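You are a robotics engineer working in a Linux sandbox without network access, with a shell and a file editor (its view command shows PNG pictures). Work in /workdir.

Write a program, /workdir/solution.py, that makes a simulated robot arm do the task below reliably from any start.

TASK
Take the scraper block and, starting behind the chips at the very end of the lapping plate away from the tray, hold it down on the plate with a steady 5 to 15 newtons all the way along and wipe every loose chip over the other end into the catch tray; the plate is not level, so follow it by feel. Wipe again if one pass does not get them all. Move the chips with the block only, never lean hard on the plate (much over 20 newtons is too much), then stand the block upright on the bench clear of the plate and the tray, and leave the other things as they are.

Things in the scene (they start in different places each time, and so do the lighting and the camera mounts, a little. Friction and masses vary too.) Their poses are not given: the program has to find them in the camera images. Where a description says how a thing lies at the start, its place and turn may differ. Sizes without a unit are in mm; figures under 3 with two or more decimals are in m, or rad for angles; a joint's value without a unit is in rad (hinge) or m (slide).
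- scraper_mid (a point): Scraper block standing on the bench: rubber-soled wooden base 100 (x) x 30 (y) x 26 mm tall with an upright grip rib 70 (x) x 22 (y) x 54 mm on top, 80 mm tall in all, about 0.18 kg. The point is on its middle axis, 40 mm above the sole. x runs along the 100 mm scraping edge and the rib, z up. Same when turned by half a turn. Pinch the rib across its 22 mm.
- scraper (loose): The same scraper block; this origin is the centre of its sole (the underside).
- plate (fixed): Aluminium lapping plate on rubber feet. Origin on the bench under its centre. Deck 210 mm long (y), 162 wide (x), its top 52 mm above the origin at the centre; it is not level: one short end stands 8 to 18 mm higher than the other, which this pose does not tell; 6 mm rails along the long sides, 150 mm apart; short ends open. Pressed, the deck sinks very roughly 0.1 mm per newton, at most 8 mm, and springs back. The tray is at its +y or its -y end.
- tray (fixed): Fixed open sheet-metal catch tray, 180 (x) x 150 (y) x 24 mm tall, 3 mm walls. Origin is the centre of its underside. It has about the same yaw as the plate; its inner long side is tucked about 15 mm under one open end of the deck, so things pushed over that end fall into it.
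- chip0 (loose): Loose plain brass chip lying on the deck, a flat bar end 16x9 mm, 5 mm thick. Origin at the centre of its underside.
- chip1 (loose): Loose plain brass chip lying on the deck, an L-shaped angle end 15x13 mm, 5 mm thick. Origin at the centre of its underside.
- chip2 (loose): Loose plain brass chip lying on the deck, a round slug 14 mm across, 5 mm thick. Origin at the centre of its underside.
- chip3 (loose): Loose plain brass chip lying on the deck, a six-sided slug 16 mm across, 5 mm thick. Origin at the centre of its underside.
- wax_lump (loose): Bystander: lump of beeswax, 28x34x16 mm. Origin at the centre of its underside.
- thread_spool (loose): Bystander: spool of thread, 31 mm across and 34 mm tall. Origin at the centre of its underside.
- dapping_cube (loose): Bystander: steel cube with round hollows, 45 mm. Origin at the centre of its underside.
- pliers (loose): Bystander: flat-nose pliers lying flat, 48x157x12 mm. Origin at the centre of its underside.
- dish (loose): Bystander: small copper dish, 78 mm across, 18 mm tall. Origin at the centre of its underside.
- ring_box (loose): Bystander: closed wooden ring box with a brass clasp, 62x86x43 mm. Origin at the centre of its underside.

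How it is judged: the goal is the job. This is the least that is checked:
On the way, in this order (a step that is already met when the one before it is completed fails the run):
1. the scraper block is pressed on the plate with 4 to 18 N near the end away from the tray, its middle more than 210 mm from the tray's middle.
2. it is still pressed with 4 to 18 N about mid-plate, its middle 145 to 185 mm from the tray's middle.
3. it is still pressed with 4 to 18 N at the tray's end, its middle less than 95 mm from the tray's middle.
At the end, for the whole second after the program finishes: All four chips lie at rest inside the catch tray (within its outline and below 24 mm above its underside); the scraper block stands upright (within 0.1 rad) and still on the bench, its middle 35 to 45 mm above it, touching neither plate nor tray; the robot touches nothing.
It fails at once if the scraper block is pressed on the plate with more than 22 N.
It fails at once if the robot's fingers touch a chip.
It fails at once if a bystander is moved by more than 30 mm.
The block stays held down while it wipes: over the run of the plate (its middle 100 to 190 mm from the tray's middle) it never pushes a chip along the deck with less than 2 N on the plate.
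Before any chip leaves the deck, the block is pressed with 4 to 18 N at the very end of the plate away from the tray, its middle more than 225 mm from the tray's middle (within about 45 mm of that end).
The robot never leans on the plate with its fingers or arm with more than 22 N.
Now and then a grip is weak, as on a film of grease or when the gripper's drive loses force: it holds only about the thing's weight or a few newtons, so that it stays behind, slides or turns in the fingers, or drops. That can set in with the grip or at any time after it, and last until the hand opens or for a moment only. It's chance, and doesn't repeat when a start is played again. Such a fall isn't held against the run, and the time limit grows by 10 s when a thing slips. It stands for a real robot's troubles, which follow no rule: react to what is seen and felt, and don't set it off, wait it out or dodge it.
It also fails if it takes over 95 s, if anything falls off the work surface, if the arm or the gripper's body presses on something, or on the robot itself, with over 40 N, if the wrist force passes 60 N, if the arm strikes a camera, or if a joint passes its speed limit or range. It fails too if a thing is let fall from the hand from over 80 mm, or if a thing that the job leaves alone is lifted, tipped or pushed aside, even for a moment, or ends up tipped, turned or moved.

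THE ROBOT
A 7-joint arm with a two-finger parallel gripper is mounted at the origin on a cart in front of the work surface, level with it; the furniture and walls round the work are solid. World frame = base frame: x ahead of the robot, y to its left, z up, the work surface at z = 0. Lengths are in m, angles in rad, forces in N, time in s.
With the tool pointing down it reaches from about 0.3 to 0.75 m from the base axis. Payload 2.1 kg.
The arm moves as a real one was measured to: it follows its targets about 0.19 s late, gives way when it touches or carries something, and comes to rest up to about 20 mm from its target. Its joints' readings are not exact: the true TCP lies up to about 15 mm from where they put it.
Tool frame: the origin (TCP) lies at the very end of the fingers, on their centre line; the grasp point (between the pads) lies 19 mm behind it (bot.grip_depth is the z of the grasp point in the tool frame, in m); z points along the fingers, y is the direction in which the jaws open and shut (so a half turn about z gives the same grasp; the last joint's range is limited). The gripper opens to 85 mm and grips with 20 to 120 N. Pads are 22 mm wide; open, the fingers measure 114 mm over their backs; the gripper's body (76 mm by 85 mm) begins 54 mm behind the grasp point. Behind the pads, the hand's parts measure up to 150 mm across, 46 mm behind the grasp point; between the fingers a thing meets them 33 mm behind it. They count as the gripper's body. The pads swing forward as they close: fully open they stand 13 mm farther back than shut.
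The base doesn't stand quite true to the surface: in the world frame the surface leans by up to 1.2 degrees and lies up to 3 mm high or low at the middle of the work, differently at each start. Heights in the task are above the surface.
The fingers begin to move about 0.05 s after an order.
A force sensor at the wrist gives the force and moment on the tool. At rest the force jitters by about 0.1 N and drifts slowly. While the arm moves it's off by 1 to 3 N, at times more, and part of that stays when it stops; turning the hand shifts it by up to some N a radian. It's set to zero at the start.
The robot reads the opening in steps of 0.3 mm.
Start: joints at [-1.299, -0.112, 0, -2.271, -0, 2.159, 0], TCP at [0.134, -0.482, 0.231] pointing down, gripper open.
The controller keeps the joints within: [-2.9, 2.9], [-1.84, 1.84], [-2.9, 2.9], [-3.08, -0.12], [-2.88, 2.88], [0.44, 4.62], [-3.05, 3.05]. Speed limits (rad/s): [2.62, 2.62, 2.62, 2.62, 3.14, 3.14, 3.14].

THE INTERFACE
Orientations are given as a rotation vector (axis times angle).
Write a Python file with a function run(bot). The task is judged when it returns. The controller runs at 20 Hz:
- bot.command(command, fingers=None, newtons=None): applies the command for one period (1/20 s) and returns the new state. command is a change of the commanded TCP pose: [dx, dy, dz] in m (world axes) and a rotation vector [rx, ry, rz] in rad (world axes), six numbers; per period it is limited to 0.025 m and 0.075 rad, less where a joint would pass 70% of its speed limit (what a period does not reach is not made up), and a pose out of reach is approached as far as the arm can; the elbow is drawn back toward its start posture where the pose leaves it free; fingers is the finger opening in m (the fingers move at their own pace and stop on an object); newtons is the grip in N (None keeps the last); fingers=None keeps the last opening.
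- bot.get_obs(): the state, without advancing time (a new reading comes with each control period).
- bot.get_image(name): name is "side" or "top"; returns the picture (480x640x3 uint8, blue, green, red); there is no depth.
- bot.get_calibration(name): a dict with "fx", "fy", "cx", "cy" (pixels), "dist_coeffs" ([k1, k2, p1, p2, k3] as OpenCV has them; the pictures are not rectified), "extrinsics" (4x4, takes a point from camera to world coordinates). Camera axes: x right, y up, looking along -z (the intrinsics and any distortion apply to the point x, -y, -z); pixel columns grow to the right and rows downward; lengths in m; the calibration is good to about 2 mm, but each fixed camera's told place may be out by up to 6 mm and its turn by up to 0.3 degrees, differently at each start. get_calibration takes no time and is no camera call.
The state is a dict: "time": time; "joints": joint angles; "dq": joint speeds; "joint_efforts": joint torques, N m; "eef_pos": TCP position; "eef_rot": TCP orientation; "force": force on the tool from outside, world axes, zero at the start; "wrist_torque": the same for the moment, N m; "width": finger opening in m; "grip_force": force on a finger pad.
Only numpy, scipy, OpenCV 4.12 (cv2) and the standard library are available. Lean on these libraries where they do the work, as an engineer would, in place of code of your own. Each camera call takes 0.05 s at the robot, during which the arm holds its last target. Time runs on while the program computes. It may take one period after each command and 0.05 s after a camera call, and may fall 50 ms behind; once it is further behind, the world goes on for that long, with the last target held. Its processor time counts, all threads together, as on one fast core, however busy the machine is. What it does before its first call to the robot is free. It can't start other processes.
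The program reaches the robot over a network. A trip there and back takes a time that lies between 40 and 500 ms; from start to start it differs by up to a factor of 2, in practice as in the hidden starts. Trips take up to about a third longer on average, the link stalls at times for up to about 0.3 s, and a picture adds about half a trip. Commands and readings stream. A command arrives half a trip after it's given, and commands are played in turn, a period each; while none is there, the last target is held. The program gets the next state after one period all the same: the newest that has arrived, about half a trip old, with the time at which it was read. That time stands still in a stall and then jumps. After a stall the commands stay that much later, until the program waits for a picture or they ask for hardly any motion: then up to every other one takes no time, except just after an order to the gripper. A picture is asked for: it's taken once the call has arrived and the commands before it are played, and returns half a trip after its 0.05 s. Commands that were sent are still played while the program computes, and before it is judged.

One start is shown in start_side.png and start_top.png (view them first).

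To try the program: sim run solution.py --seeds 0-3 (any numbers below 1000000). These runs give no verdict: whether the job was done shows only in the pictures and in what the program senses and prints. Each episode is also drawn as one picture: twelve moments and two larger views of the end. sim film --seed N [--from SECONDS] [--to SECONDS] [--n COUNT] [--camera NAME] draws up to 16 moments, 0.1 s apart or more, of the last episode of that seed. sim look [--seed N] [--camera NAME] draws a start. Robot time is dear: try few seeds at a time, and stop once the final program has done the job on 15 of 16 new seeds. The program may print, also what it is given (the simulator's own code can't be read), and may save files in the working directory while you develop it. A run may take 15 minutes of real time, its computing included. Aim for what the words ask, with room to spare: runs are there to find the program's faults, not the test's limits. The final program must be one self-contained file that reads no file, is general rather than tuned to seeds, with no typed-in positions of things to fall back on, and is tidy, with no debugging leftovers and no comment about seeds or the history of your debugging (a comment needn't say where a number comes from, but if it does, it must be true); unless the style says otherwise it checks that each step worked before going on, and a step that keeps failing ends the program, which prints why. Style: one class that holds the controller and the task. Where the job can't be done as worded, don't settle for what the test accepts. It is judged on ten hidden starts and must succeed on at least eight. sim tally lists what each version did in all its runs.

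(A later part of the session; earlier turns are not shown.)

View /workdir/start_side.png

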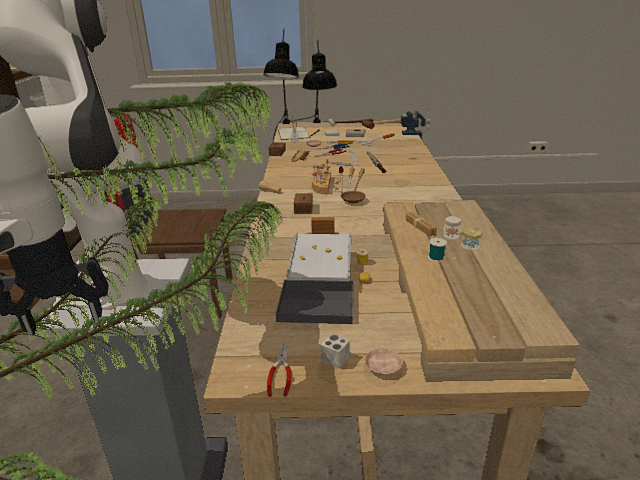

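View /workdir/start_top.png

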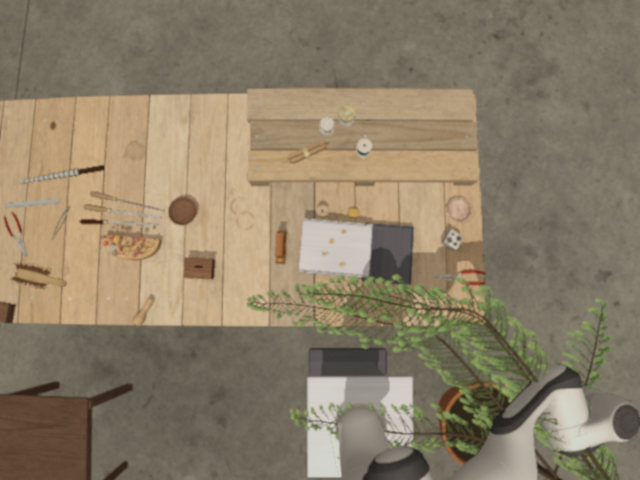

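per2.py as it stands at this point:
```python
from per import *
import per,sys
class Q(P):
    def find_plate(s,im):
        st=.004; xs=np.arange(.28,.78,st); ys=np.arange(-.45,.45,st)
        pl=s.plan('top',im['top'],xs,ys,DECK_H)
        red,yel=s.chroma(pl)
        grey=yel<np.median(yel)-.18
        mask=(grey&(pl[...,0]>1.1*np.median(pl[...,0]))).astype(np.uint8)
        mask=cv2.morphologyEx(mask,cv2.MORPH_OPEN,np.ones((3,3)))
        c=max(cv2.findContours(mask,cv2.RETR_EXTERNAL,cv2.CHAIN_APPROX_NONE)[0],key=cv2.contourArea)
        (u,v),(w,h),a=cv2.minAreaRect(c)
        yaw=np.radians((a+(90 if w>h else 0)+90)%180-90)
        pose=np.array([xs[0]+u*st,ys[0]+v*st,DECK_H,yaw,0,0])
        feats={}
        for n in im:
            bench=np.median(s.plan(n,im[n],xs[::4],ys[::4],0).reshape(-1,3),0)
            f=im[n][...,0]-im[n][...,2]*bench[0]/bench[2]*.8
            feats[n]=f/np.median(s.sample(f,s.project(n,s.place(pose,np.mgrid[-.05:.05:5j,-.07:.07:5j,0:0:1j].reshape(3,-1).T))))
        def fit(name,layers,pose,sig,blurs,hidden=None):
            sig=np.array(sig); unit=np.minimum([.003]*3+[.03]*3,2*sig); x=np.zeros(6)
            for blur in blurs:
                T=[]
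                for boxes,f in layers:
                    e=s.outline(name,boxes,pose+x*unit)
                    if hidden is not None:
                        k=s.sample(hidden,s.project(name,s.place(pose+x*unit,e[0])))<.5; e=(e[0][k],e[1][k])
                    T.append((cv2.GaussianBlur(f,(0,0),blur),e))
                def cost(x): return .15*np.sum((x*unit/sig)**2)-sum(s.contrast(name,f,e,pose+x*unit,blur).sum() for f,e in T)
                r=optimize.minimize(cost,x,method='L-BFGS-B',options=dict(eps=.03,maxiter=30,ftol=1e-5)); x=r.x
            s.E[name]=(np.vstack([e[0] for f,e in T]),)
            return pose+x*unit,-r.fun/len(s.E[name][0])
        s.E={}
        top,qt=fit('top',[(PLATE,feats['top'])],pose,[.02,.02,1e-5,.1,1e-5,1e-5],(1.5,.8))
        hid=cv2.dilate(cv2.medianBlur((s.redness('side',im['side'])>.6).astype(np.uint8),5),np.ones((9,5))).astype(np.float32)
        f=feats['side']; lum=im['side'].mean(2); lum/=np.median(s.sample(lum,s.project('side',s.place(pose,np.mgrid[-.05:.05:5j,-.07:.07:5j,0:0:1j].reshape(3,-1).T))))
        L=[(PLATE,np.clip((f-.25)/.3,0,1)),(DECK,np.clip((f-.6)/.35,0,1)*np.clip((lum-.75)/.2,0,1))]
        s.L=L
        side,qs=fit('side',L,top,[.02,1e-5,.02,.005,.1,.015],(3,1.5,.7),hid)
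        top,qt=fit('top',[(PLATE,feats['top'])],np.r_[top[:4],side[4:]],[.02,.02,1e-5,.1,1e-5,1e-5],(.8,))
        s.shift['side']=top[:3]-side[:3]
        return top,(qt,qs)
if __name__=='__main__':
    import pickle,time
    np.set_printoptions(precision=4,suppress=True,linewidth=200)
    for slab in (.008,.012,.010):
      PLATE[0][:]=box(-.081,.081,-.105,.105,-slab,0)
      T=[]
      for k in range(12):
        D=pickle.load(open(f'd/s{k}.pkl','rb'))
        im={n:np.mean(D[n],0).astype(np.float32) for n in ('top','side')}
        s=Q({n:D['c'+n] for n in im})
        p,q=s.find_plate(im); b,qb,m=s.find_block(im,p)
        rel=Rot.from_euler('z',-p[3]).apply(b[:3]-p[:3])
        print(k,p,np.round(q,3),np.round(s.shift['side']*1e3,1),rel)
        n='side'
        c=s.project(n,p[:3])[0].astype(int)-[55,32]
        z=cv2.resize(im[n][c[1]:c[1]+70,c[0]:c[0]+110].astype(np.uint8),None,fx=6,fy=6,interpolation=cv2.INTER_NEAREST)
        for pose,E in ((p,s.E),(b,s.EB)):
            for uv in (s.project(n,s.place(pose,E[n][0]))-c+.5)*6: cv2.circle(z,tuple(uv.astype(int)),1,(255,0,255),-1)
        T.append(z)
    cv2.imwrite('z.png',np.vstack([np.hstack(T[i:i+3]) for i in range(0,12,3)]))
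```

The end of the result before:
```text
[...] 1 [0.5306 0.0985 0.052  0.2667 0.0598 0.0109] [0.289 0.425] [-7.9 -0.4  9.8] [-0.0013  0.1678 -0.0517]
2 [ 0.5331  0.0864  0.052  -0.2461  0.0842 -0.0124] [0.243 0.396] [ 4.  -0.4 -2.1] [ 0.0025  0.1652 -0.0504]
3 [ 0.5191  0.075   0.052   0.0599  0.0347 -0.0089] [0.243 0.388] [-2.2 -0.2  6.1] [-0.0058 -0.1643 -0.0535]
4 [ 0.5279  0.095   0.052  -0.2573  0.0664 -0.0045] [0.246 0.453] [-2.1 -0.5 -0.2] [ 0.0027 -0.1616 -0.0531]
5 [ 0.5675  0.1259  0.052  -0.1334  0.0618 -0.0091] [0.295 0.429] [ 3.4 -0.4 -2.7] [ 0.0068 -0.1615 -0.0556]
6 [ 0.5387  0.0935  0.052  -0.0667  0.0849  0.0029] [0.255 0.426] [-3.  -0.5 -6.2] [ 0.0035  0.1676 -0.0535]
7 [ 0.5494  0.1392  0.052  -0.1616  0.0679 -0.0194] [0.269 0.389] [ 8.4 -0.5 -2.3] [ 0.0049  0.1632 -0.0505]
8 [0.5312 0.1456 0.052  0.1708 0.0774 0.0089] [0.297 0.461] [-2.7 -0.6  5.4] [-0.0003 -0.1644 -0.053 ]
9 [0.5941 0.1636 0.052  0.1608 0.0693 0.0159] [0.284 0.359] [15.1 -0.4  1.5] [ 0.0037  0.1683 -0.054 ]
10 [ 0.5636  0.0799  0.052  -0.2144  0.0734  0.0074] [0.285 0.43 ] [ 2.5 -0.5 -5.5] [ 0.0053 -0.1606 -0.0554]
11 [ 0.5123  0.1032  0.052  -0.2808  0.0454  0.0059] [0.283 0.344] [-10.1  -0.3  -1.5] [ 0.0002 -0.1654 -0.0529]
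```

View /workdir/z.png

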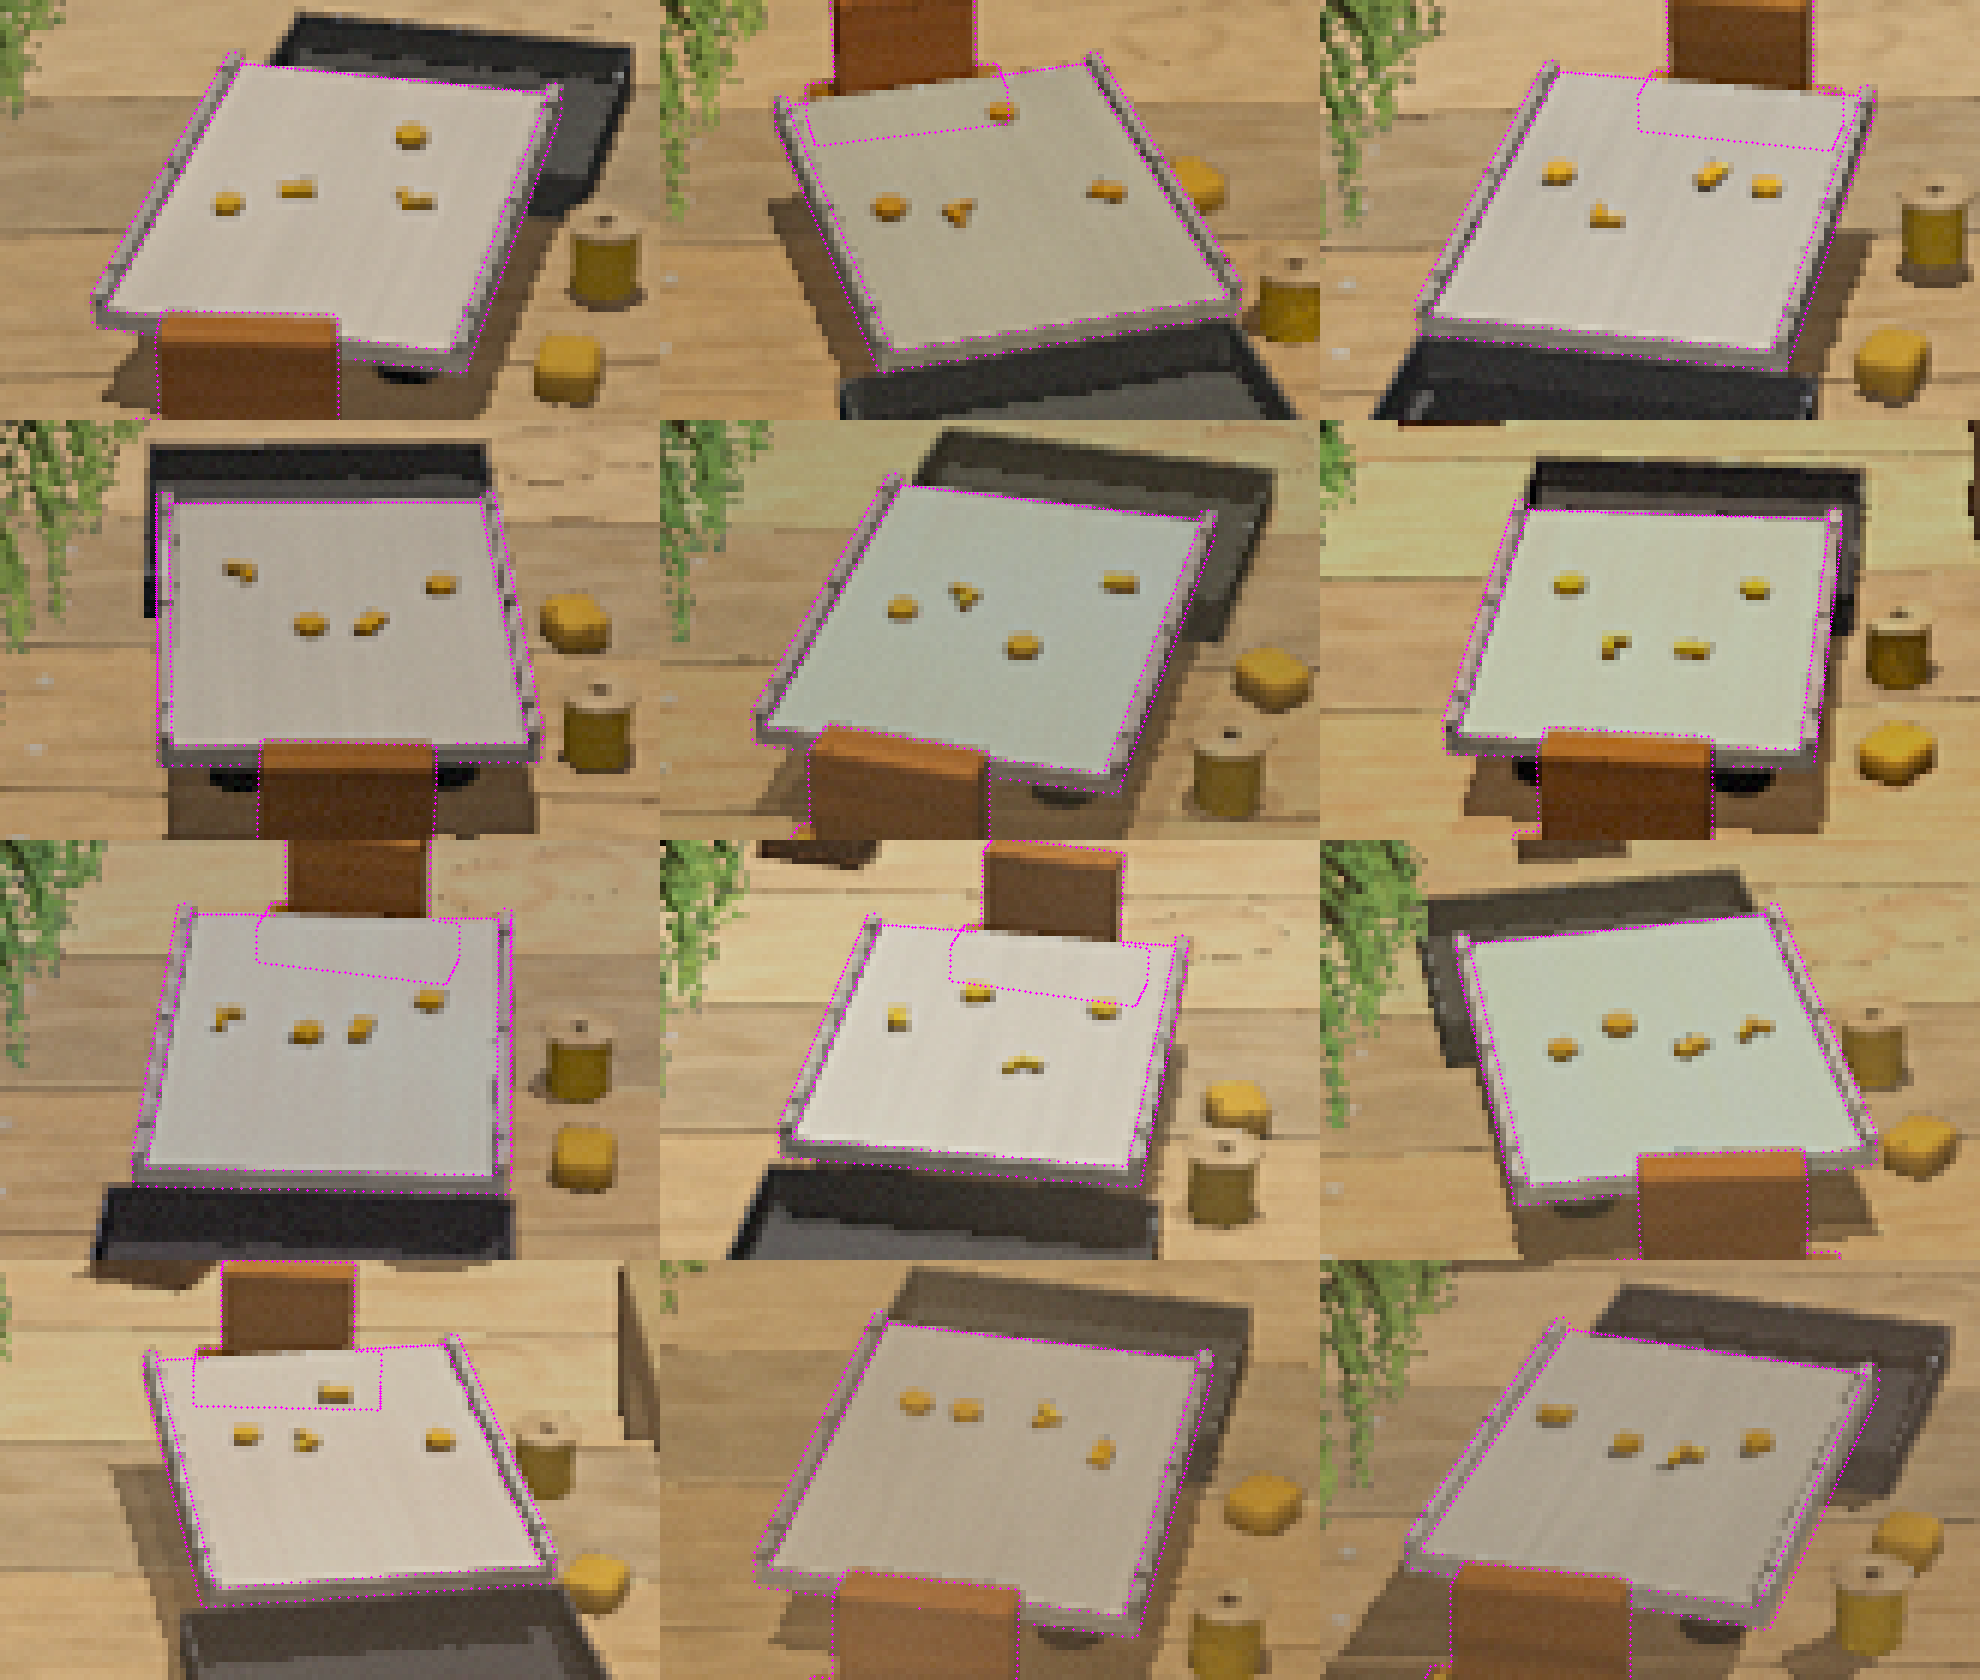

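```bash
cd /workdir; cat > solution.py <<'E'
"""Wipe the brass chips off the lapping plate into the tray with the scraper block.

The plate and the block are found by fitting their outlines to both cameras. The
arm's readings are then tied to that scene by looking at the block in the fingers
and by touch, and every stroke is made under force control.

A pose is [x, y, z, yaw, pitch about x, roll about y]. Deck coordinates are
(across, along, up) from the middle of the deck, `along` growing toward the tray.
"""
import itertools
from collections import deque

import cv2
import numpy as np
from scipy import ndimage, optimize
from scipy.spatial.transform import Rotation


def box(x, y, z):
    """The eight corners of a box, given its ranges."""
    return np.array(list(itertools.product(x, y, z)))


DT = 0.05
UP = np.array([0.0, 0.0, 1.0])
TOOL_DOWN = Rotation.from_euler("x", np.pi)
CAMERAS = ("top", "side")
WORK_X, WORK_Y = (0.28, 0.78), (-0.45, 0.45)    # part of the bench that is searched
PARK = np.array([0.33, -0.33, 0.19])            # arm out of both cameras' way

DECK_END, DECK_SIDE, DECK_HEIGHT = 0.105, 0.075, 0.052
DECK = [box((-0.075, 0.075), (-0.105, 0.105), (-1e-4, 0))]
PLATE = [box((-0.081, 0.081), (-0.105, 0.105), (-0.010, 0)),
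         box((-0.081, -0.075), (-0.105, 0.105), (0, 0.006)),
         box((0.075, 0.081), (-0.105, 0.105), (0, 0.006))]
SHOULDER = 0.026                                # top of the block's base
BLOCK = [box((-0.050, 0.050), (-0.015, 0.015), (0.006, SHOULDER)),   # wood only
         box((-0.035, 0.035), (-0.011, 0.011), (SHOULDER, 0.080))]

HOLD = 0.031            # the sole lies this far beyond the fingertips
GRIP_FORCE = 80.0
WIPE_FORCE = 10.0
WIPE_SPEED = 0.04
FORCE_GAIN = 0.0012     # m/s of descent per newton missing
CLEARANCE = 0.022       # of the carried sole above the deck
MAX_LANE = 0.018        # keeps the block's ends off the rails
STROKE = 0.094          # the block's middle runs from -STROKE to +STROKE
FIXED = 1e-5            # spread of a pose parameter that is not to be fitted
MAX_PASSES = 4
MAX_RETRIES = 4


class Failed(Exception):
    """The job cannot go on."""


class BadGrip(Exception):
    """The block is not, or no longer, held as it should be."""


class ChipWiper:
    def __init__(self, bot):
        self.bot = bot
        self.obs = bot.get_obs()
        self.calibration = {name: bot.get_calibration(name) for name in CAMERAS}
        self.camera_shift = {name: np.zeros(3) for name in CAMERAS}
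        self.plate = None
        self.to_tray = 1            # sign of the plate's y axis toward the tray
        self.home = None            # where the block stood at the start
        self.chips = None           # deck coordinates of the points covered by chips
        self.passes = 0

        # The arm is steered by the point where the held block's sole is, or would be.
        self.offset = np.zeros(3)   # scene position minus what the joints read
        self.roll = 0.0             # the hand's roll at which the held sole lies flat
        self.goal, self.goal_rot = self.reading()
        self.recent_goals = deque([(self.goal, self.goal_rot)], maxlen=8)
        self.trim = np.zeros(6)     # integral correction of the arm's resting error
        self.sent = (self.obs["eef_pos"], self.goal_rot)
        self.fresh = True
        self.forces = deque([self.obs["force"]], maxlen=4)
        self.tare = np.zeros(3)

    def say(self, text):
        print(f"{self.obs['time']:5.1f} s  {text}")

    # ------------------------------------------------------------------ geometry

    @staticmethod
    def rotation(pose):
        return Rotation.from_euler("ZXY", pose[3:])

    def place(self, pose, points):
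        return self.rotation(pose).apply(points) + pose[:3]

    def from_deck(self, points):
        return self.place(self.plate, np.multiply(points, [1, self.to_tray, 1]))

    def to_deck(self, points):
        local = self.rotation(self.plate).inv().apply(points - self.plate[:3])
        return local * [1, self.to_tray, 1]

    def deck_pose(self, across, along, up):
        """Pose of the block with its sole parallel to the deck."""
        return np.r_[self.from_deck([across, along, up]), self.plate[3:5], 0]

    def over_deck(self, point):
        across, along, _ = self.to_deck(point)
        return abs(across) < DECK_SIDE and abs(along) < DECK_END + 0.005

    def standing_pose(self, pose):
        """The pose the block would have if it stood on whatever lies below `pose`."""
        if self.over_deck(pose[:3]):
            across, along, _ = self.to_deck(pose[:3])
            return np.r_[self.from_deck([across, along, 0]), pose[3], self.plate[4], 0]
        return np.r_[pose[:2], self.home[2], pose[3], 0, 0]

    # -------------------------------------------------------------------- vision

    def picture(self, name):
        image = self.bot.get_image(name).astype(np.float32)
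        self.obs = self.bot.get_obs()
        return image

    def eye(self, name):
        return np.asarray(self.calibration[name]["extrinsics"])[:3, 3] + self.camera_shift[name]

    def project(self, name, points):
        c = self.calibration[name]
        local = (np.reshape(points, (-1, 3)) - self.eye(name)) @ np.asarray(c["extrinsics"])[:3, :3]
        matrix = np.array([[c["fx"], 0, c["cx"]], [0, c["fy"], c["cy"]], [0, 0, 1]])
        return cv2.projectPoints(local * [1, -1, -1], np.zeros(3), np.zeros(3), matrix,
                                 np.asarray(c["dist_coeffs"], float))[0][:, 0]

    @staticmethod
    def grid(x_range, y_range, z, step):
        x, y = np.meshgrid(np.arange(*x_range, step), np.arange(*y_range, step))
        return np.stack([x, y, np.full_like(x, z)], axis=-1)

    def rectify(self, name, image, points, transform=None):
        """The picture's values at a grid of points (in the scene after `transform`)."""
        flat = points.reshape(-1, 3)
        pixels = self.project(name, transform(flat) if transform else flat)
        pixels = pixels.astype(np.float32).reshape(*points.shape[:2], 2)
        return cv2.remap(image, pixels, None, cv2.INTER_LINEAR)

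    @staticmethod
    def sample(image, pixels):
        return ndimage.map_coordinates(image, pixels.T[::-1], order=1, mode="nearest")

    def bench_level(self, name, image):
        bench = self.rectify(name, image, self.grid(WORK_X, WORK_Y, 0, 0.02))
        return np.median(bench, axis=(0, 1))

    @staticmethod
    def yellowness(image):
        """A colour ratio, so shadows hardly change it."""
        blue, green, red = np.log(image + 8).transpose(2, 0, 1)
        return np.minimum(red, (red + green) / 2) - blue

    def woodness(self, name, image):
        """1 on the block's red-brown wood, 0 on the bench and on grey things."""
        _, green, red = image.transpose(2, 0, 1)
        ratio = (red - green) / (red + green + 20)
        return np.clip((ratio - self.bench_level(name, ratio) - 0.02) / 0.09, 0, 1)

    def outline(self, name, boxes, pose, step=0.004):
        """Model points on the silhouette of some boxes, and its outward image normals."""
        corners = [self.project(name, self.place(pose, b)).astype(np.float32) for b in boxes]
        hulls = [cv2.convexHull(c, returnPoints=False)[:, 0] for c in corners]
        points, normals = [], []
        for model, pixels, hull in zip(boxes, corners, hulls):
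            for i, j in zip(hull, np.roll(hull, -1)):
                edge = pixels[j] - pixels[i]
                normal = np.array([edge[1], -edge[0]]) / np.linalg.norm(edge)
                count = int(np.linalg.norm(model[j] - model[i]) / step)
                for t in (np.arange(count) + 0.5) / max(count, 1):
                    outside = (pixels[i] + t * edge + 0.3 * normal).tolist()
                    if all(cv2.pointPolygonTest(c[h], outside, False) < 0
                           for c, h in zip(corners, hulls)):
                        points.append(model[i] + t * (model[j] - model[i]))
                        normals.append(normal)
        return np.array(points), np.array(normals)

    def fit(self, layers, guess, spread, visible=None, blurs=(3.0, 1.5, 0.8)):
        """Move a model until its outline lies on the edges in the pictures.

        A layer is (camera, boxes, image that is high on the boxes). `spread` is how
        far each pose parameter is expected to be from `guess`. Returns the pose and
        the mean contrast across the outline, from about 0 (not there) to 1.
        """
        spread = np.asarray(spread)
        unit = np.minimum([0.003] * 3 + [0.04] * 3, 2 * spread)

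        def contrast(x, edges, reach):
            steps = []
            for name, image, points, normals in edges:
                pixels = self.project(name, self.place(guess + x * unit, points))
                steps.append(self.sample(image, pixels - reach * normals)
                             - self.sample(image, pixels + reach * normals))
            return np.concatenate(steps)

        def cost(x, edges, reach):
            return 0.15 * np.sum((x * unit / spread) ** 2) - contrast(x, edges, reach).sum()

        x = np.zeros(6)
        for blur in blurs:
            pose, edges = guess + x * unit, []
            for name, boxes, image in layers:
                points, normals = self.outline(name, boxes, pose)
                seen = visible(name, self.place(pose, points)) if visible else slice(None)
                if len(points[seen]):
                    edges.append((name, cv2.GaussianBlur(image, (0, 0), blur),
                                  points[seen], normals[seen]))
            if not edges:
                return pose, 0.0
            x = optimize.minimize(cost, x, (edges, blur), method="L-BFGS-B",
                                  options={"eps": 0.03, "maxiter": 30, "ftol": 1e-5}).x
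        return guess + x * unit, contrast(x, edges, 1.5).mean()

    def spot_deck(self, image):
        """Rough pose of the deck: the largest bright grey patch in the top picture."""
        step = 0.004
        plan = self.rectify("top", image, self.grid(WORK_X, WORK_Y, DECK_HEIGHT, step))
        yellow, blue = self.yellowness(plan), plan[..., 0]
        mask = (yellow < np.median(yellow) - 0.18) & (blue > 1.1 * np.median(blue))
        mask = cv2.morphologyEx(mask.astype(np.uint8), cv2.MORPH_OPEN, np.ones((3, 3)))
        patches = cv2.findContours(mask, cv2.RETR_EXTERNAL, cv2.CHAIN_APPROX_NONE)[0]
        if not patches:
            raise Failed("the plate is not to be seen")
        (u, v), (width, length), angle = cv2.minAreaRect(max(patches, key=cv2.contourArea))
        yaw = np.radians((angle + (90 if width > length else 0) + 90) % 180 - 90)
        return np.array([WORK_X[0] + u * step, WORK_Y[0] + v * step, DECK_HEIGHT, yaw, 0, 0])

    def find_plate(self, images):
        """Find the plate, its slope and the tray's end, and make the cameras agree on it."""
        self.plate = self.spot_deck(images["top"])
        middle = self.grid((-0.05, 0.05), (-0.07, 0.07), 0, 0.01)

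        def relative_to_deck(name, values):
            return values / np.median(self.rectify(name, values, middle, self.from_deck))

        metal = {}
        for name, image in images.items():
            blue, _, red = self.bench_level(name, image)
            metal[name] = relative_to_deck(name, image[..., 0] - 0.8 * blue / red * image[..., 2])
        light = relative_to_deck("side", images["side"].mean(axis=2))
        body = np.clip((metal["side"] - 0.25) / 0.3, 0, 1)
        face = np.clip((metal["side"] - 0.6) / 0.35, 0, 1) * np.clip((light - 0.75) / 0.2, 0, 1)
        wood = (self.woodness("side", images["side"]) > 0.6).astype(np.uint8)
        wood = cv2.dilate(cv2.medianBlur(wood, 5), np.ones((9, 5)))

        def clear_of_block(name, points):
            return self.sample(wood, self.project(name, points)) == 0

        top_layers = [("top", PLATE, metal["top"])]
        in_plan = [0.02, 0.02, FIXED, 0.1, FIXED, FIXED]
        top, _ = self.fit(top_layers, self.plate, in_plan)
        side, side_score = max(
            (self.fit([("side", PLATE, body), ("side", DECK, face)], np.r_[top[:4], slope, 0],
                      [0.02, FIXED, 0.02, 0.005, 0.05, 0.015], clear_of_block)
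             for slope in (-0.06, 0.06)), key=lambda result: result[1])
        top, top_score = self.fit(top_layers, np.r_[top[:4], side[4:]], in_plan, blurs=(0.8,))
        if min(top_score, side_score) < 0.25:
            raise Failed("the plate's outline does not fit the pictures")
        self.plate = np.r_[(top[0] + side[0]) / 2, top[1:]]
        self.camera_shift = {"top": self.plate[:3] - top[:3], "side": self.plate[:3] - side[:3]}

        beyond = self.grid((-0.05, 0.05), (0.13, 0.22), -0.04, 0.01)
        ahead, behind = (np.median(self.rectify("top", images["top"][..., 2], beyond * [1, end, 1],
                                                self.from_deck)) for end in (1, -1))
        self.to_tray = 1 if ahead < behind else -1      # the tray is the darker

    def clear_of_plate(self, name, points):
        """Which points the plate does not hide from a camera."""
        local, eye = self.to_deck(points), self.to_deck(self.eye(name))
        crossing = local + (eye - local) * (local[:, 2] / (local[:, 2] - eye[2]))[:, None]
        inside = np.all(np.abs(crossing[:, :2]) < [DECK_SIDE + 0.01, DECK_END + 0.012], axis=1)
        return ~(inside & (local[:, 2] < 0))

    def fit_block(self, wood, guess, spread):
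        layers = [(name, BLOCK, image) for name, image in wood.items()]
        return self.fit(layers, guess, spread, self.clear_of_plate)

    def find_block(self, images):
        """Pose of the block standing on the bench or on the deck, or None."""
        wood = {name: self.woodness(name, image) for name, image in images.items()}
        step, found = 0.004, []
        window = self.grid((-0.072, 0.074), (-0.072, 0.074), 0, step)
        for height in (0, DECK_HEIGHT):
            points = self.grid(WORK_X, WORK_Y, height + 0.06, step)
            plan = self.rectify("top", wood["top"], points) * self.rectify("side", wood["side"], points)
            matches = []
            for yaw in np.arange(-np.pi / 2, np.pi / 2, np.pi / 16):
                x, y, _ = np.abs(window @ Rotation.from_euler("z", yaw).as_matrix()).transpose(2, 0, 1)
                rib, around = (x < 0.035) & (y < 0.011), (x < 0.06) & (y > 0.022) & (y < 0.04)
                match = cv2.filter2D(plan, -1, rib / rib.sum() - around / around.sum())
                _, peak, _, (u, v) = cv2.minMaxLoc(match)
                matches.append((peak, *points[v, u, :2], height, yaw, 0, 0))
            guess = np.array(max(matches)[1:])
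            if self.over_deck(guess[:3]) == (height > 0):
                guess = self.standing_pose(guess) if height else guess
                found.append(self.fit_block(wood, guess, [0.02, 0.02, 0.004, 0.3, 0.005, 0.005]))
        pose, score = max(found, key=lambda result: result[1], default=(None, 0))
        return pose if score > 0.35 else None

    def find_fingers(self, wood, block):
        """How far along the rib the near finger hides the wood from the side camera."""
        x = np.arange(-0.033, 0.0331, 0.001)
        face = np.array([[(u, -0.011, z) for u in x] for z in (0.073, 0.076, 0.079)])
        profile = self.rectify("side", wood, face, lambda p: self.place(block, p)).mean(axis=0)
        hidden = np.clip((0.015 - np.abs(x[:, None] - x)) / 0.004, 0, 1)
        return x[np.argmax(hidden @ (0.5 * profile.max() - profile))]

    def find_chips(self, image, block):
        """Deck coordinates of every point of the deck that the side camera sees a chip on."""
        yellow = self.yellowness(image)
        brass = (yellow > self.bench_level("side", yellow) + 0.2).astype(np.float32)
        corners = self.project("side", self.place(block, np.vstack(BLOCK)))
        hull = cv2.convexHull(np.round(corners).astype(np.int32))
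        cv2.fillConvexPoly(brass, hull, 0)
        cv2.polylines(brass, [hull], True, 0, 5)
        points = self.grid((-0.074, 0.075), (-0.104, 0.105), 0, 0.002)
        mask = (self.rectify("side", brass, points, self.from_deck) > 0.5).astype(np.uint8)
        return points[cv2.morphologyEx(mask, cv2.MORPH_OPEN, np.ones((3, 3))) > 0]

    def count_in_tray(self, image):
        """Number of brass spots the top camera sees in the tray; touching chips are one."""
        points = self.grid((-0.075, 0.076), (0.095, 0.225), -0.047, 0.002)
        plan = self.rectify("top", image, points, self.from_deck)
        warm = plan[..., 2] - plan[..., 0]
        return ndimage.label((warm > np.median(warm) + 30) & (plan[..., 2] > plan[..., 1]))[1]

    # ---------------------------------------------------------------- controller

    def reading(self):
        """Sole position and block orientation as the joints have them."""
        rot = Rotation.from_rotvec(self.obs["eef_rot"]) * TOOL_DOWN
        return self.obs["eef_pos"] - rot.apply(HOLD * UP), rot

    def hand(self):
        """The scene pose that the block has if it is held properly."""
        position, rot = self.reading()
        return np.r_[position + self.offset, rot.as_euler("ZXY") - [0, 0, self.roll]]

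    def goal_error(self, position, rot):
        return np.r_[self.goal - position, (self.goal_rot * rot.inv()).as_rotvec()]

    def step(self, free=(1, 1, 1), **gripper):
        """One period toward the goal. Only `free` axes have their position error trimmed."""
        resting = np.abs(self.goal_error(*self.recent_goals[0])) < [0.003] * 3 + [0.01] * 3
        self.recent_goals.append((self.goal, self.goal_rot))
        if self.fresh:
            error = self.goal_error(*self.reading())
            limit = np.array([0.03] * 3 + [0.06] * 3)
            self.trim = np.clip(self.trim + 1.5 * DT * error * resting * np.r_[free, 1, 1, 1],
                                -limit, limit)
        position = self.goal + self.goal_rot.apply(HOLD * UP) + self.trim[:3]
        rot = Rotation.from_rotvec(self.trim[3:]) * self.goal_rot
        change = np.r_[position - self.sent[0], (rot * self.sent[1].inv()).as_rotvec()]
        self.sent, before = (position, rot), self.obs["time"]
        self.obs = self.bot.command(change, **gripper)
        self.fresh = self.obs["time"] > before
        self.forces.append(self.obs["force"])

    def wait(self, seconds, **options):
        for _ in range(round(seconds / DT)):
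            self.step(**options)

    def zero_force(self):
        self.tare = np.mean(self.forces, axis=0)

    def force(self):
        """Upward force on the tool since `zero_force`."""
        return np.mean(list(self.forces)[-2:], axis=0)[2] - self.tare[2]

    def move(self, pose, speed, guard=None, **options):
        """Glide to a scene pose. Returns False if the force passed `guard` on the way."""
        start, start_rot = self.goal, self.goal_rot
        shift = pose[:3] - self.offset - start
        turn = (self.rotation(pose + [0, 0, 0, 0, 0, self.roll]) * start_rot.inv()).as_rotvec()
        seconds = max(np.linalg.norm(shift) / speed, np.linalg.norm(turn) / 0.6, 0.4)
        for t in np.linspace(0, 1, round(seconds / DT) + 1)[1:]:
            share = t * t * (3 - 2 * t)
            self.goal = start + share * shift
            self.goal_rot = Rotation.from_rotvec(share * turn) * start_rot
            self.step(**options)
            if guard and self.force() > guard:
                return False
        return True

    def settle(self, flat=0.002, height=0.006, guard=None, timeout=2.5):
        """Wait for the arm to reach its goal. Returns False if the force passed `guard`."""
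        tolerance, good = [flat, flat, height, 0.02, 0.015, 0.03], 0
        for _ in range(round(timeout / DT)):
            self.step()
            if guard and self.force() > guard:
                return False
            good = good + 1 if np.all(np.abs(self.goal_error(*self.reading())) < tolerance) else 0
            if good >= 3:
                return True
        if np.linalg.norm(self.goal_error(*self.reading())[:3]) > 0.015:
            raise Failed("the arm does not get where it is sent")
        return True

    def raised(self, pose, height):
        return pose + np.r_[height * UP, 0, 0, 0]

    def feel_down(self, distance, speed):
        """Sink until something carries the hand, then take the pressure off."""
        floor = self.reading()[0][2] - distance
        while self.force() < 3:
            if self.goal[2] < floor - 0.015:
                raise BadGrip("nothing met the hand on its way down")
            self.goal = self.goal - speed * DT * UP
            self.step(free=(1, 1, 0))
        self.goal = np.r_[self.goal[:2], self.reading()[0][2]]

    def press(self, advance=np.zeros(3)):
        """One period of holding the block down with the wiping force."""
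        force = self.force()
        if force > 18:
            advance = np.zeros(3)
        sink = FORCE_GAIN * (WIPE_FORCE - force) * DT if self.fresh else 0
        self.goal = self.goal + advance - sink * UP
        self.step(free=(0, 0, 0))
        self.check_fingers()
        return force

    def set_fingers(self, opening, newtons=None):
        """Order the fingers and wait until they have moved and stopped."""
        start, widths = self.obs["time"], deque(maxlen=3)
        while self.obs["time"] < start + 1.5:
            self.step(free=(0, 0, 0), fingers=opening, newtons=newtons)
            if self.fresh:
                widths.append(self.obs["width"])
            arrived = abs(self.obs["width"] - opening) < 0.001
            stopped = opening == 0 and self.obs["width"] < 0.024 and np.ptp(widths or [0]) < 0.0005
            if self.obs["time"] > start + 0.3 and (arrived or stopped):
                return

    # ------------------------------------------------------------------ the block

    def rib_in_fingers(self):
        return 0.017 < self.obs["width"] < 0.026

    def check_fingers(self):
        if not self.rib_in_fingers():
            raise BadGrip(f"the fingers stand {self.obs['width'] * 1000:.0f} mm apart")
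        if self.obs["grip_force"] < 0.2 * GRIP_FORCE:
            raise BadGrip("the fingers have lost their force")

    def look_at_block(self, guess, spread):
        """Fit the block in a side picture. Returns its pose, and the picture."""
        image = self.picture("side")
        pose, score = self.fit_block({"side": self.woodness("side", image)}, guess, spread)
        if score < 0.2:
            raise BadGrip("the block is not where the hand is")
        return pose, image

    def check_carried(self):
        """See that the block still hangs in the fingers as it was gripped."""
        self.check_fingers()
        hand = self.hand()
        block, image = self.look_at_block(hand, [0.01, FIXED, 0.015, FIXED, FIXED, 0.1])
        slip = block - hand
        self.offset[0] += slip[0]
        if abs(slip[2]) > 0.006 or abs(slip[5]) > 0.06:
            raise BadGrip(f"the block has slid {-slip[2] * 1000:.0f} mm and turned {slip[5]:.2f} rad")
        return block, image

    def reach(self, block):
        """Bring the open fingers down round the top of the rib."""
        self.roll = 0.0
        aim = self.raised(block, 0.024)
        if not self.over_deck(block[:3]):
            away = block[:2] - self.plate[:2]       # leaves a finger room beside the plate
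            aim[:2] += 0.003 * away / np.linalg.norm(away)
        above = self.raised(aim, 0.06)
        self.move(self.raised(above, 0.05), 0.3, fingers=0.072)
        self.move(above, 0.1)
        self.settle(flat=0.004)
        self.zero_force()
        for sideways in (0, 0.012, -0.012):
            shift = np.r_[self.rotation(block).apply([0, sideways, 0]), 0, 0, 0]
            if sideways:
                self.move(above + shift, 0.06)
                self.settle(flat=0.004)
            if self.move(aim + shift, 0.05, guard=5) and self.settle(flat=0.004, guard=5):
                return
            self.say("a finger met something on the way down")
            self.move(above + shift, 0.1)
        raise BadGrip("the fingers do not get round the rib")

    def grip(self, block):
        """Take a deep, central grip on the standing block and tie the readings to it."""
        self.set_fingers(0, newtons=20)             # draws the block to the middle of the jaws
        if not self.rib_in_fingers():
            raise BadGrip("the fingers closed beside the rib")
        block = np.r_[block[:3], self.hand()[3:5], block[5]]
        block, image = self.look_at_block(block, [0.01, 0.015, FIXED, FIXED, FIXED, FIXED])
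        along_rib = self.find_fingers(self.woodness("side", image), block)
        self.offset[:2] += (self.place(block, [along_rib, 0, 0]) - self.hand()[:3])[:2]

        self.set_fingers(0.027)
        self.zero_force()
        self.move(np.r_[block[:2], self.goal[2] + self.offset[2], block[3:5], 0], 0.03, free=(1, 1, 0))
        self.feel_down(0.05, 0.02)                  # fingertips onto the block's shoulders
        seated = self.reading()[0][2]
        self.goal = self.goal + 0.005 * UP
        while self.reading()[0][2] < seated + 0.0015 and self.goal[2] < seated + 0.03:
            self.goal = self.goal + 0.012 * DT * UP
            self.step(free=(1, 1, 0))
        self.set_fingers(0, newtons=GRIP_FORCE)
        self.check_fingers()
        self.offset[2] += block[2] - self.hand()[2]
        self.roll += self.hand()[5]
        self.say("block gripped")

    def lift(self):
        """Raise the block straight up to where it clears the chips and the rails."""
        hand = self.hand()
        along = np.clip(self.to_deck(hand[:3])[1], -DECK_END, DECK_END)
        hand[2] = self.from_deck([0, along, CLEARANCE])[2]
        hand[5] = 0
        self.move(hand, 0.06)
        self.settle(flat=0.006, height=0.007)

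    def release(self):
        """Lower the block onto what is below it and open the fingers."""
        rest = self.standing_pose(self.hand())
        height = self.hand()[2] - rest[2]
        if height > 0.004:
            self.wait(0.2)
            self.zero_force()
            if height > 0.03:
                self.move(self.raised(rest, 0.012), 0.06, guard=3, free=(1, 1, 0))
            self.feel_down(self.hand()[2] - rest[2] + 0.015, 0.016)
        else:
            self.move(self.hand(), 0.04, free=(0, 0, 0))
        self.wait(0.2, free=(0, 0, 0))
        self.set_fingers(0.05)
        return rest

    def withdraw(self):
        """Rise clear of the block and park. Returns pictures of the scene."""
        hand = self.hand()
        self.move(np.r_[hand[:2], max(hand[2] + 0.09, 0.14), hand[3], 0, 0], 0.12)
        self.move(np.r_[PARK, 0, 0, 0], 0.3)
        self.wait(0.3)
        return {name: self.picture(name) for name in CAMERAS}

    # ------------------------------------------------------------------- the wipe

    def choose_lane(self):
        """Take all the chips at once if the block spans them, else those of one side."""
        low, high = self.chips[:, 0].min(), self.chips[:, 0].max()
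        if high - low < 0.102:
            lane = (low + high) / 2
        else:
            lane = low + 0.045 if -low > high else high - 0.045
        return np.clip(lane, -MAX_LANE, MAX_LANE)

    def land(self, lane):
        """Press the block onto the far end of the deck, behind all the chips."""
        behind = self.chips[:, 1].min() - 0.015
        along = np.clip(behind - 0.010, -0.100, -STROKE)
        for _ in range(3):
            self.move(self.deck_pose(lane, along, CLEARANCE), 0.07)
            self.settle(flat=0.003)
            self.check_carried()
            self.zero_force()
            self.move(self.deck_pose(lane, along, 0.008), 0.04, guard=3, free=(1, 1, 0))
            self.feel_down(0.035, 0.014)
            for _ in range(round(4 / DT)):
                if self.press() > WIPE_FORCE - 2:
                    break
            else:
                raise BadGrip("the force on the plate does not build up")

            hand = self.hand()
            guess = self.raised(self.standing_pose(hand), -0.001)      # the deck gives
            block, _ = self.look_at_block(guess, [0.01, 0.008, FIXED, FIXED, FIXED, 0.03])
            if abs(block[2] - hand[2]) > 0.009:
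                raise BadGrip("the block met the deck at the wrong height")
            self.offset += block[:3] - hand[:3]
            across, reached, _ = self.to_deck(block[:3])
            if abs(across) < 0.024 and -DECK_END - 0.003 < reached < min(behind + 0.002, -0.08):
                return
            self.say("the block came down off its mark")
            self.lift()
        raise Failed("the block cannot be set down behind the chips")

    def stroke(self, lane):
        """Push the pressed block along the lane until its face is over the tray."""
        forces = []
        for tick in range(round(14 / DT)):
            across, along, _ = self.to_deck(self.hand()[:3])
            if along > STROKE:
                self.say(f"pass {self.passes} done with {min(forces):.1f} to {max(forces):.1f} N")
                return
            speed = np.clip(1.3 * (STROKE - along), 0.008, min(WIPE_SPEED, 0.01 + 0.003 * tick))
            if self.force() < 5:
                speed = 0
            velocity = np.array([lane - across, speed, 0])
            forces.append(self.press(self.from_deck(velocity * DT) - self.plate[:3]))
            if np.linalg.norm((self.obs["force"] - self.tare)[:2]) > 25:
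                break
        raise BadGrip("the block is stuck on the deck")

    def go_to_far_end(self):
        """Carry the block back along the lane it is in."""
        across = np.clip(self.to_deck(self.hand()[:3])[0], -MAX_LANE, MAX_LANE)
        self.move(self.deck_pose(across, -STROKE, CLEARANCE), 0.12)

    def wipe(self):
        """One pass, and a look at what is left while the hand hides none of the deck."""
        self.passes += 1
        lane = self.choose_lane()
        self.land(lane)
        self.stroke(lane)
        self.lift()
        block, image = self.check_carried()
        self.go_to_far_end()
        if (self.from_deck([0, 1, 0]) - self.plate[:3]) @ (self.eye("side") - self.plate[:3]) > 0:
            self.settle(flat=0.006)
            block, image = self.check_carried()
        self.chips = self.find_chips(image, block)

    # ------------------------------------------------------------------- the task

    def survey(self):
        images = {name: self.picture(name) for name in CAMERAS}
        self.find_plate(images)
        self.home = self.find_block(images)
        if self.home is None:
            raise Failed("the scraper block is not to be seen")
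        self.chips = self.find_chips(images["side"], self.home)
        if not len(self.chips):
            raise Failed("no chips are to be seen on the deck")

    def inspect(self):
        """Get out of the way and see where the block and the chips are."""
        images = self.withdraw()
        block = self.find_block(images)
        if block is None:
            raise Failed("the block is not standing on the bench or the deck")
        self.chips = self.find_chips(images["side"], block)
        return block, images

    def work(self, block):
        """From the fingers being round the rib to the block being back on the bench."""
        self.grip(block)
        self.lift()
        self.check_carried()
        if self.over_deck(block[:3]):
            self.go_to_far_end()
        while len(self.chips) and self.passes < MAX_PASSES:
            self.wipe()
        height = self.from_deck([0, -DECK_END, CLEARANCE])[2]
        self.move(np.r_[self.home[:2], height, self.home[3], 0, 0], 0.07)
        self.settle(flat=0.006)
        self.check_carried()
        self.release()
        self.say("block put back")

    def run(self):
        self.survey()
        block, within_fingers = self.home, False
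        for _ in range(MAX_RETRIES + 1):
            try:
                if not within_fingers:
                    self.reach(block)
                self.work(block)
            except BadGrip as trouble:
                self.say(f"{trouble}; taking a new grip")
                if self.obs["width"] > 0.01 and self.obs["width"] < 0.04:
                    block = self.release()
                    if not within_fingers:
                        within_fingers = True
                        continue
            within_fingers = False
            block, images = self.inspect()
            clear = abs(self.to_deck(block[:3])[1]) > DECK_END + 0.03
            if clear and not len(self.chips):
                self.say(f"done: deck clear, {self.count_in_tray(images['top'])} brass spots "
                         "seen in the tray, block upright on the bench")
                return
            if clear and self.passes >= MAX_PASSES:
                raise Failed(f"chips are still on the deck after {self.passes} passes")
        raise Failed("the block cannot be held")


def run(bot):
    wiper = ChipWiper(bot)
    try:
        wiper.run()
    except (Failed, BadGrip) as reason:
        wiper.say(f"stopped: {reason}")
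E
cat > dev_tail.py <<'E'


import pickle, os
class Dev(ChipWiper):
    def __init__(s,bot):
        s.L=[];s.I=[];s.F=[]; super().__init__(bot)
    def step(s,*a,**k):
        import sys
        f=sys._getframe(1); tag=f.f_back.f_code.co_name+'/'+f.f_code.co_name
        super().step(*a,**k)
        s.L.append(dict(s.obs,tag=tag,hand=s.hand(),deck=s.to_deck(s.hand()[:3]),err=s.goal_error(*s.reading()),trim=s.trim.copy(),f=s.force()))
    def picture(s,n):
        im=super().picture(n); s.I.append((s.obs['time'],n,im.astype(np.uint8))); return im
    def fit_block(s,wood,guess,spread):
        p,q=super().fit_block(wood,guess,spread)
        s.F.append((len(s.I)-1,p,q))
        if VERB: s.say('  fit %s d=%s deck=%s q=%.2f off=%s'%(list(wood),np.round((p-guess)*1e3,1),np.round(s.to_deck(p[:3])*1e3,1),q,np.round(s.offset*1e3,1)))
        return p,q
    def find_fingers(s,*a):
        x=super().find_fingers(*a)
        if VERB: s.say('  finger %.0f'%(x*1e3))
        return x
    def find_chips(s,*a):
        c=super().find_chips(*a)
        if VERB: s.say('  chips n=%d %s'%(len(c),(np.round(c.min(0)*1e3)[:2],np.round(c.max(0)*1e3)[:2]) if len(c) else ''))
        return c
VERB=True
def run(bot):
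    np.set_printoptions(suppress=True,linewidth=200)
    w=Dev(bot)
    try: w.run()
    except (Failed,BadGrip) as r: w.say(f'stopped: {r}')
    finally:
        key='%d'%(w.calibration['top']['extrinsics'][0][3]*1e6)
        print('log',key,'tray',w.to_tray,np.round(w.plate,3))
        pickle.dump(dict(L=w.L,I=w.I,F=w.F,cal=w.calibration,shift=w.camera_shift,plate=w.plate,to=w.to_tray,home=w.home),open(f'logs/{key}.pkl','wb'))
E
mkdir -p logs
cat > off.py <<'E'
import pickle,numpy as np,time,sys
from solution import *
np.set_printoptions(precision=4,suppress=True,linewidth=200)
class B:
    def __init__(s,D): s.D=D
    def get_obs(s): return dict(time=0,eef_pos=np.zeros(3),eef_rot=np.array([np.pi,0,0]),force=np.zeros(3))
    def get_calibration(s,n): return s.D['c'+n]
    def get_image(s,n): return s.D[n][0]
if __name__=='__main__':
  for k in range(12):
    w=ChipWiper(B(pickle.load(open(f'd/s{k}.pkl','rb')))); t=time.process_time(); w.survey()
    print(k,w.plate,w.to_tray,w.to_deck(w.home[:3]),len(w.chips),w.chips.min(0)[:2],w.chips.max(0)[:2],'%.3f'%w.choose_lane(),'%.2f'%(time.process_time()-t))
E
OMP_NUM_THREADS=1 python3 off.py
```

```text
0 [ 0.5525  0.0728  0.052  -0.2931  0.0866 -0.0019] 1 [ 0.0054 -0.1655 -0.0399] 142 [-0.052 -0.024] [0.04  0.062] -0.006 0.93
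1 [0.5345 0.0986 0.052  0.2662 0.0565 0.0063] -1 [-0.0011 -0.1647 -0.0608] 126 [-0.054 -0.012] [0.056 0.02 ] 0.011 0.82
2 [ 0.5311  0.0864  0.052  -0.2463  0.0841 -0.0122] -1 [ 0.0012 -0.1602 -0.0649] 166 [-0.056 -0.034] [0.05  0.024] -0.011 1.10
3 [ 0.5203  0.075   0.052   0.0603  0.0371 -0.0091] 1 [-0.0066 -0.1658 -0.0468] 158 [-0.048 -0.016] [0.054 0.044] 0.009 0.83
4 [ 0.5289  0.0951  0.052  -0.2572  0.0648 -0.005 ] 1 [ 0.0019 -0.1646 -0.0418] 145 [-0.048 -0.028] [0.056 0.046] 0.011 0.54
5 [ 0.5659  0.126   0.052  -0.1333  0.0589 -0.0095] 1 [ 0.0062 -0.1646 -0.0457] 177 [-0.05  -0.034] [0.048 0.038] -0.001 0.44
6 [ 0.5402  0.0935  0.052  -0.0676  0.0825  0.0034] -1 [ 0.0033 -0.1625 -0.0675] 99 [-0.054 -0.02 ] [0.016 0.006] -0.018 0.80
7 [ 0.5453  0.1392  0.052  -0.1612  0.0663 -0.0167] -1 [ 0.0037 -0.1597 -0.0622] 61 [-0.052 -0.02 ] [0.02  0.026] -0.016 1.18
8 [0.5324 0.1456 0.052  0.1706 0.0764 0.0072] 1 [ 0.     -0.1678 -0.0398] 143 [-0.05  -0.016] [0.054 0.026] 0.009 0.98
9 [0.5865 0.1636 0.052  0.1607 0.069  0.0176] -1 [ 0.0044 -0.164  -0.0662] 116 [-0.046 -0.032] [ 0.056 -0.002] 0.011 0.71
10 [ 0.5624  0.0799  0.052  -0.214   0.0717  0.0088] 1 [ 0.0058 -0.1641 -0.0436] 129 [-0.05   0.008] [0.048 0.046] -0.001 0.82
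11 [ 0.5173  0.1032  0.052  -0.2802  0.0453  0.0036] 1 [ 0.     -0.1675 -0.045 ] 152 [-0.062  0.002] [0.046 0.034] -0.017 0.95
```

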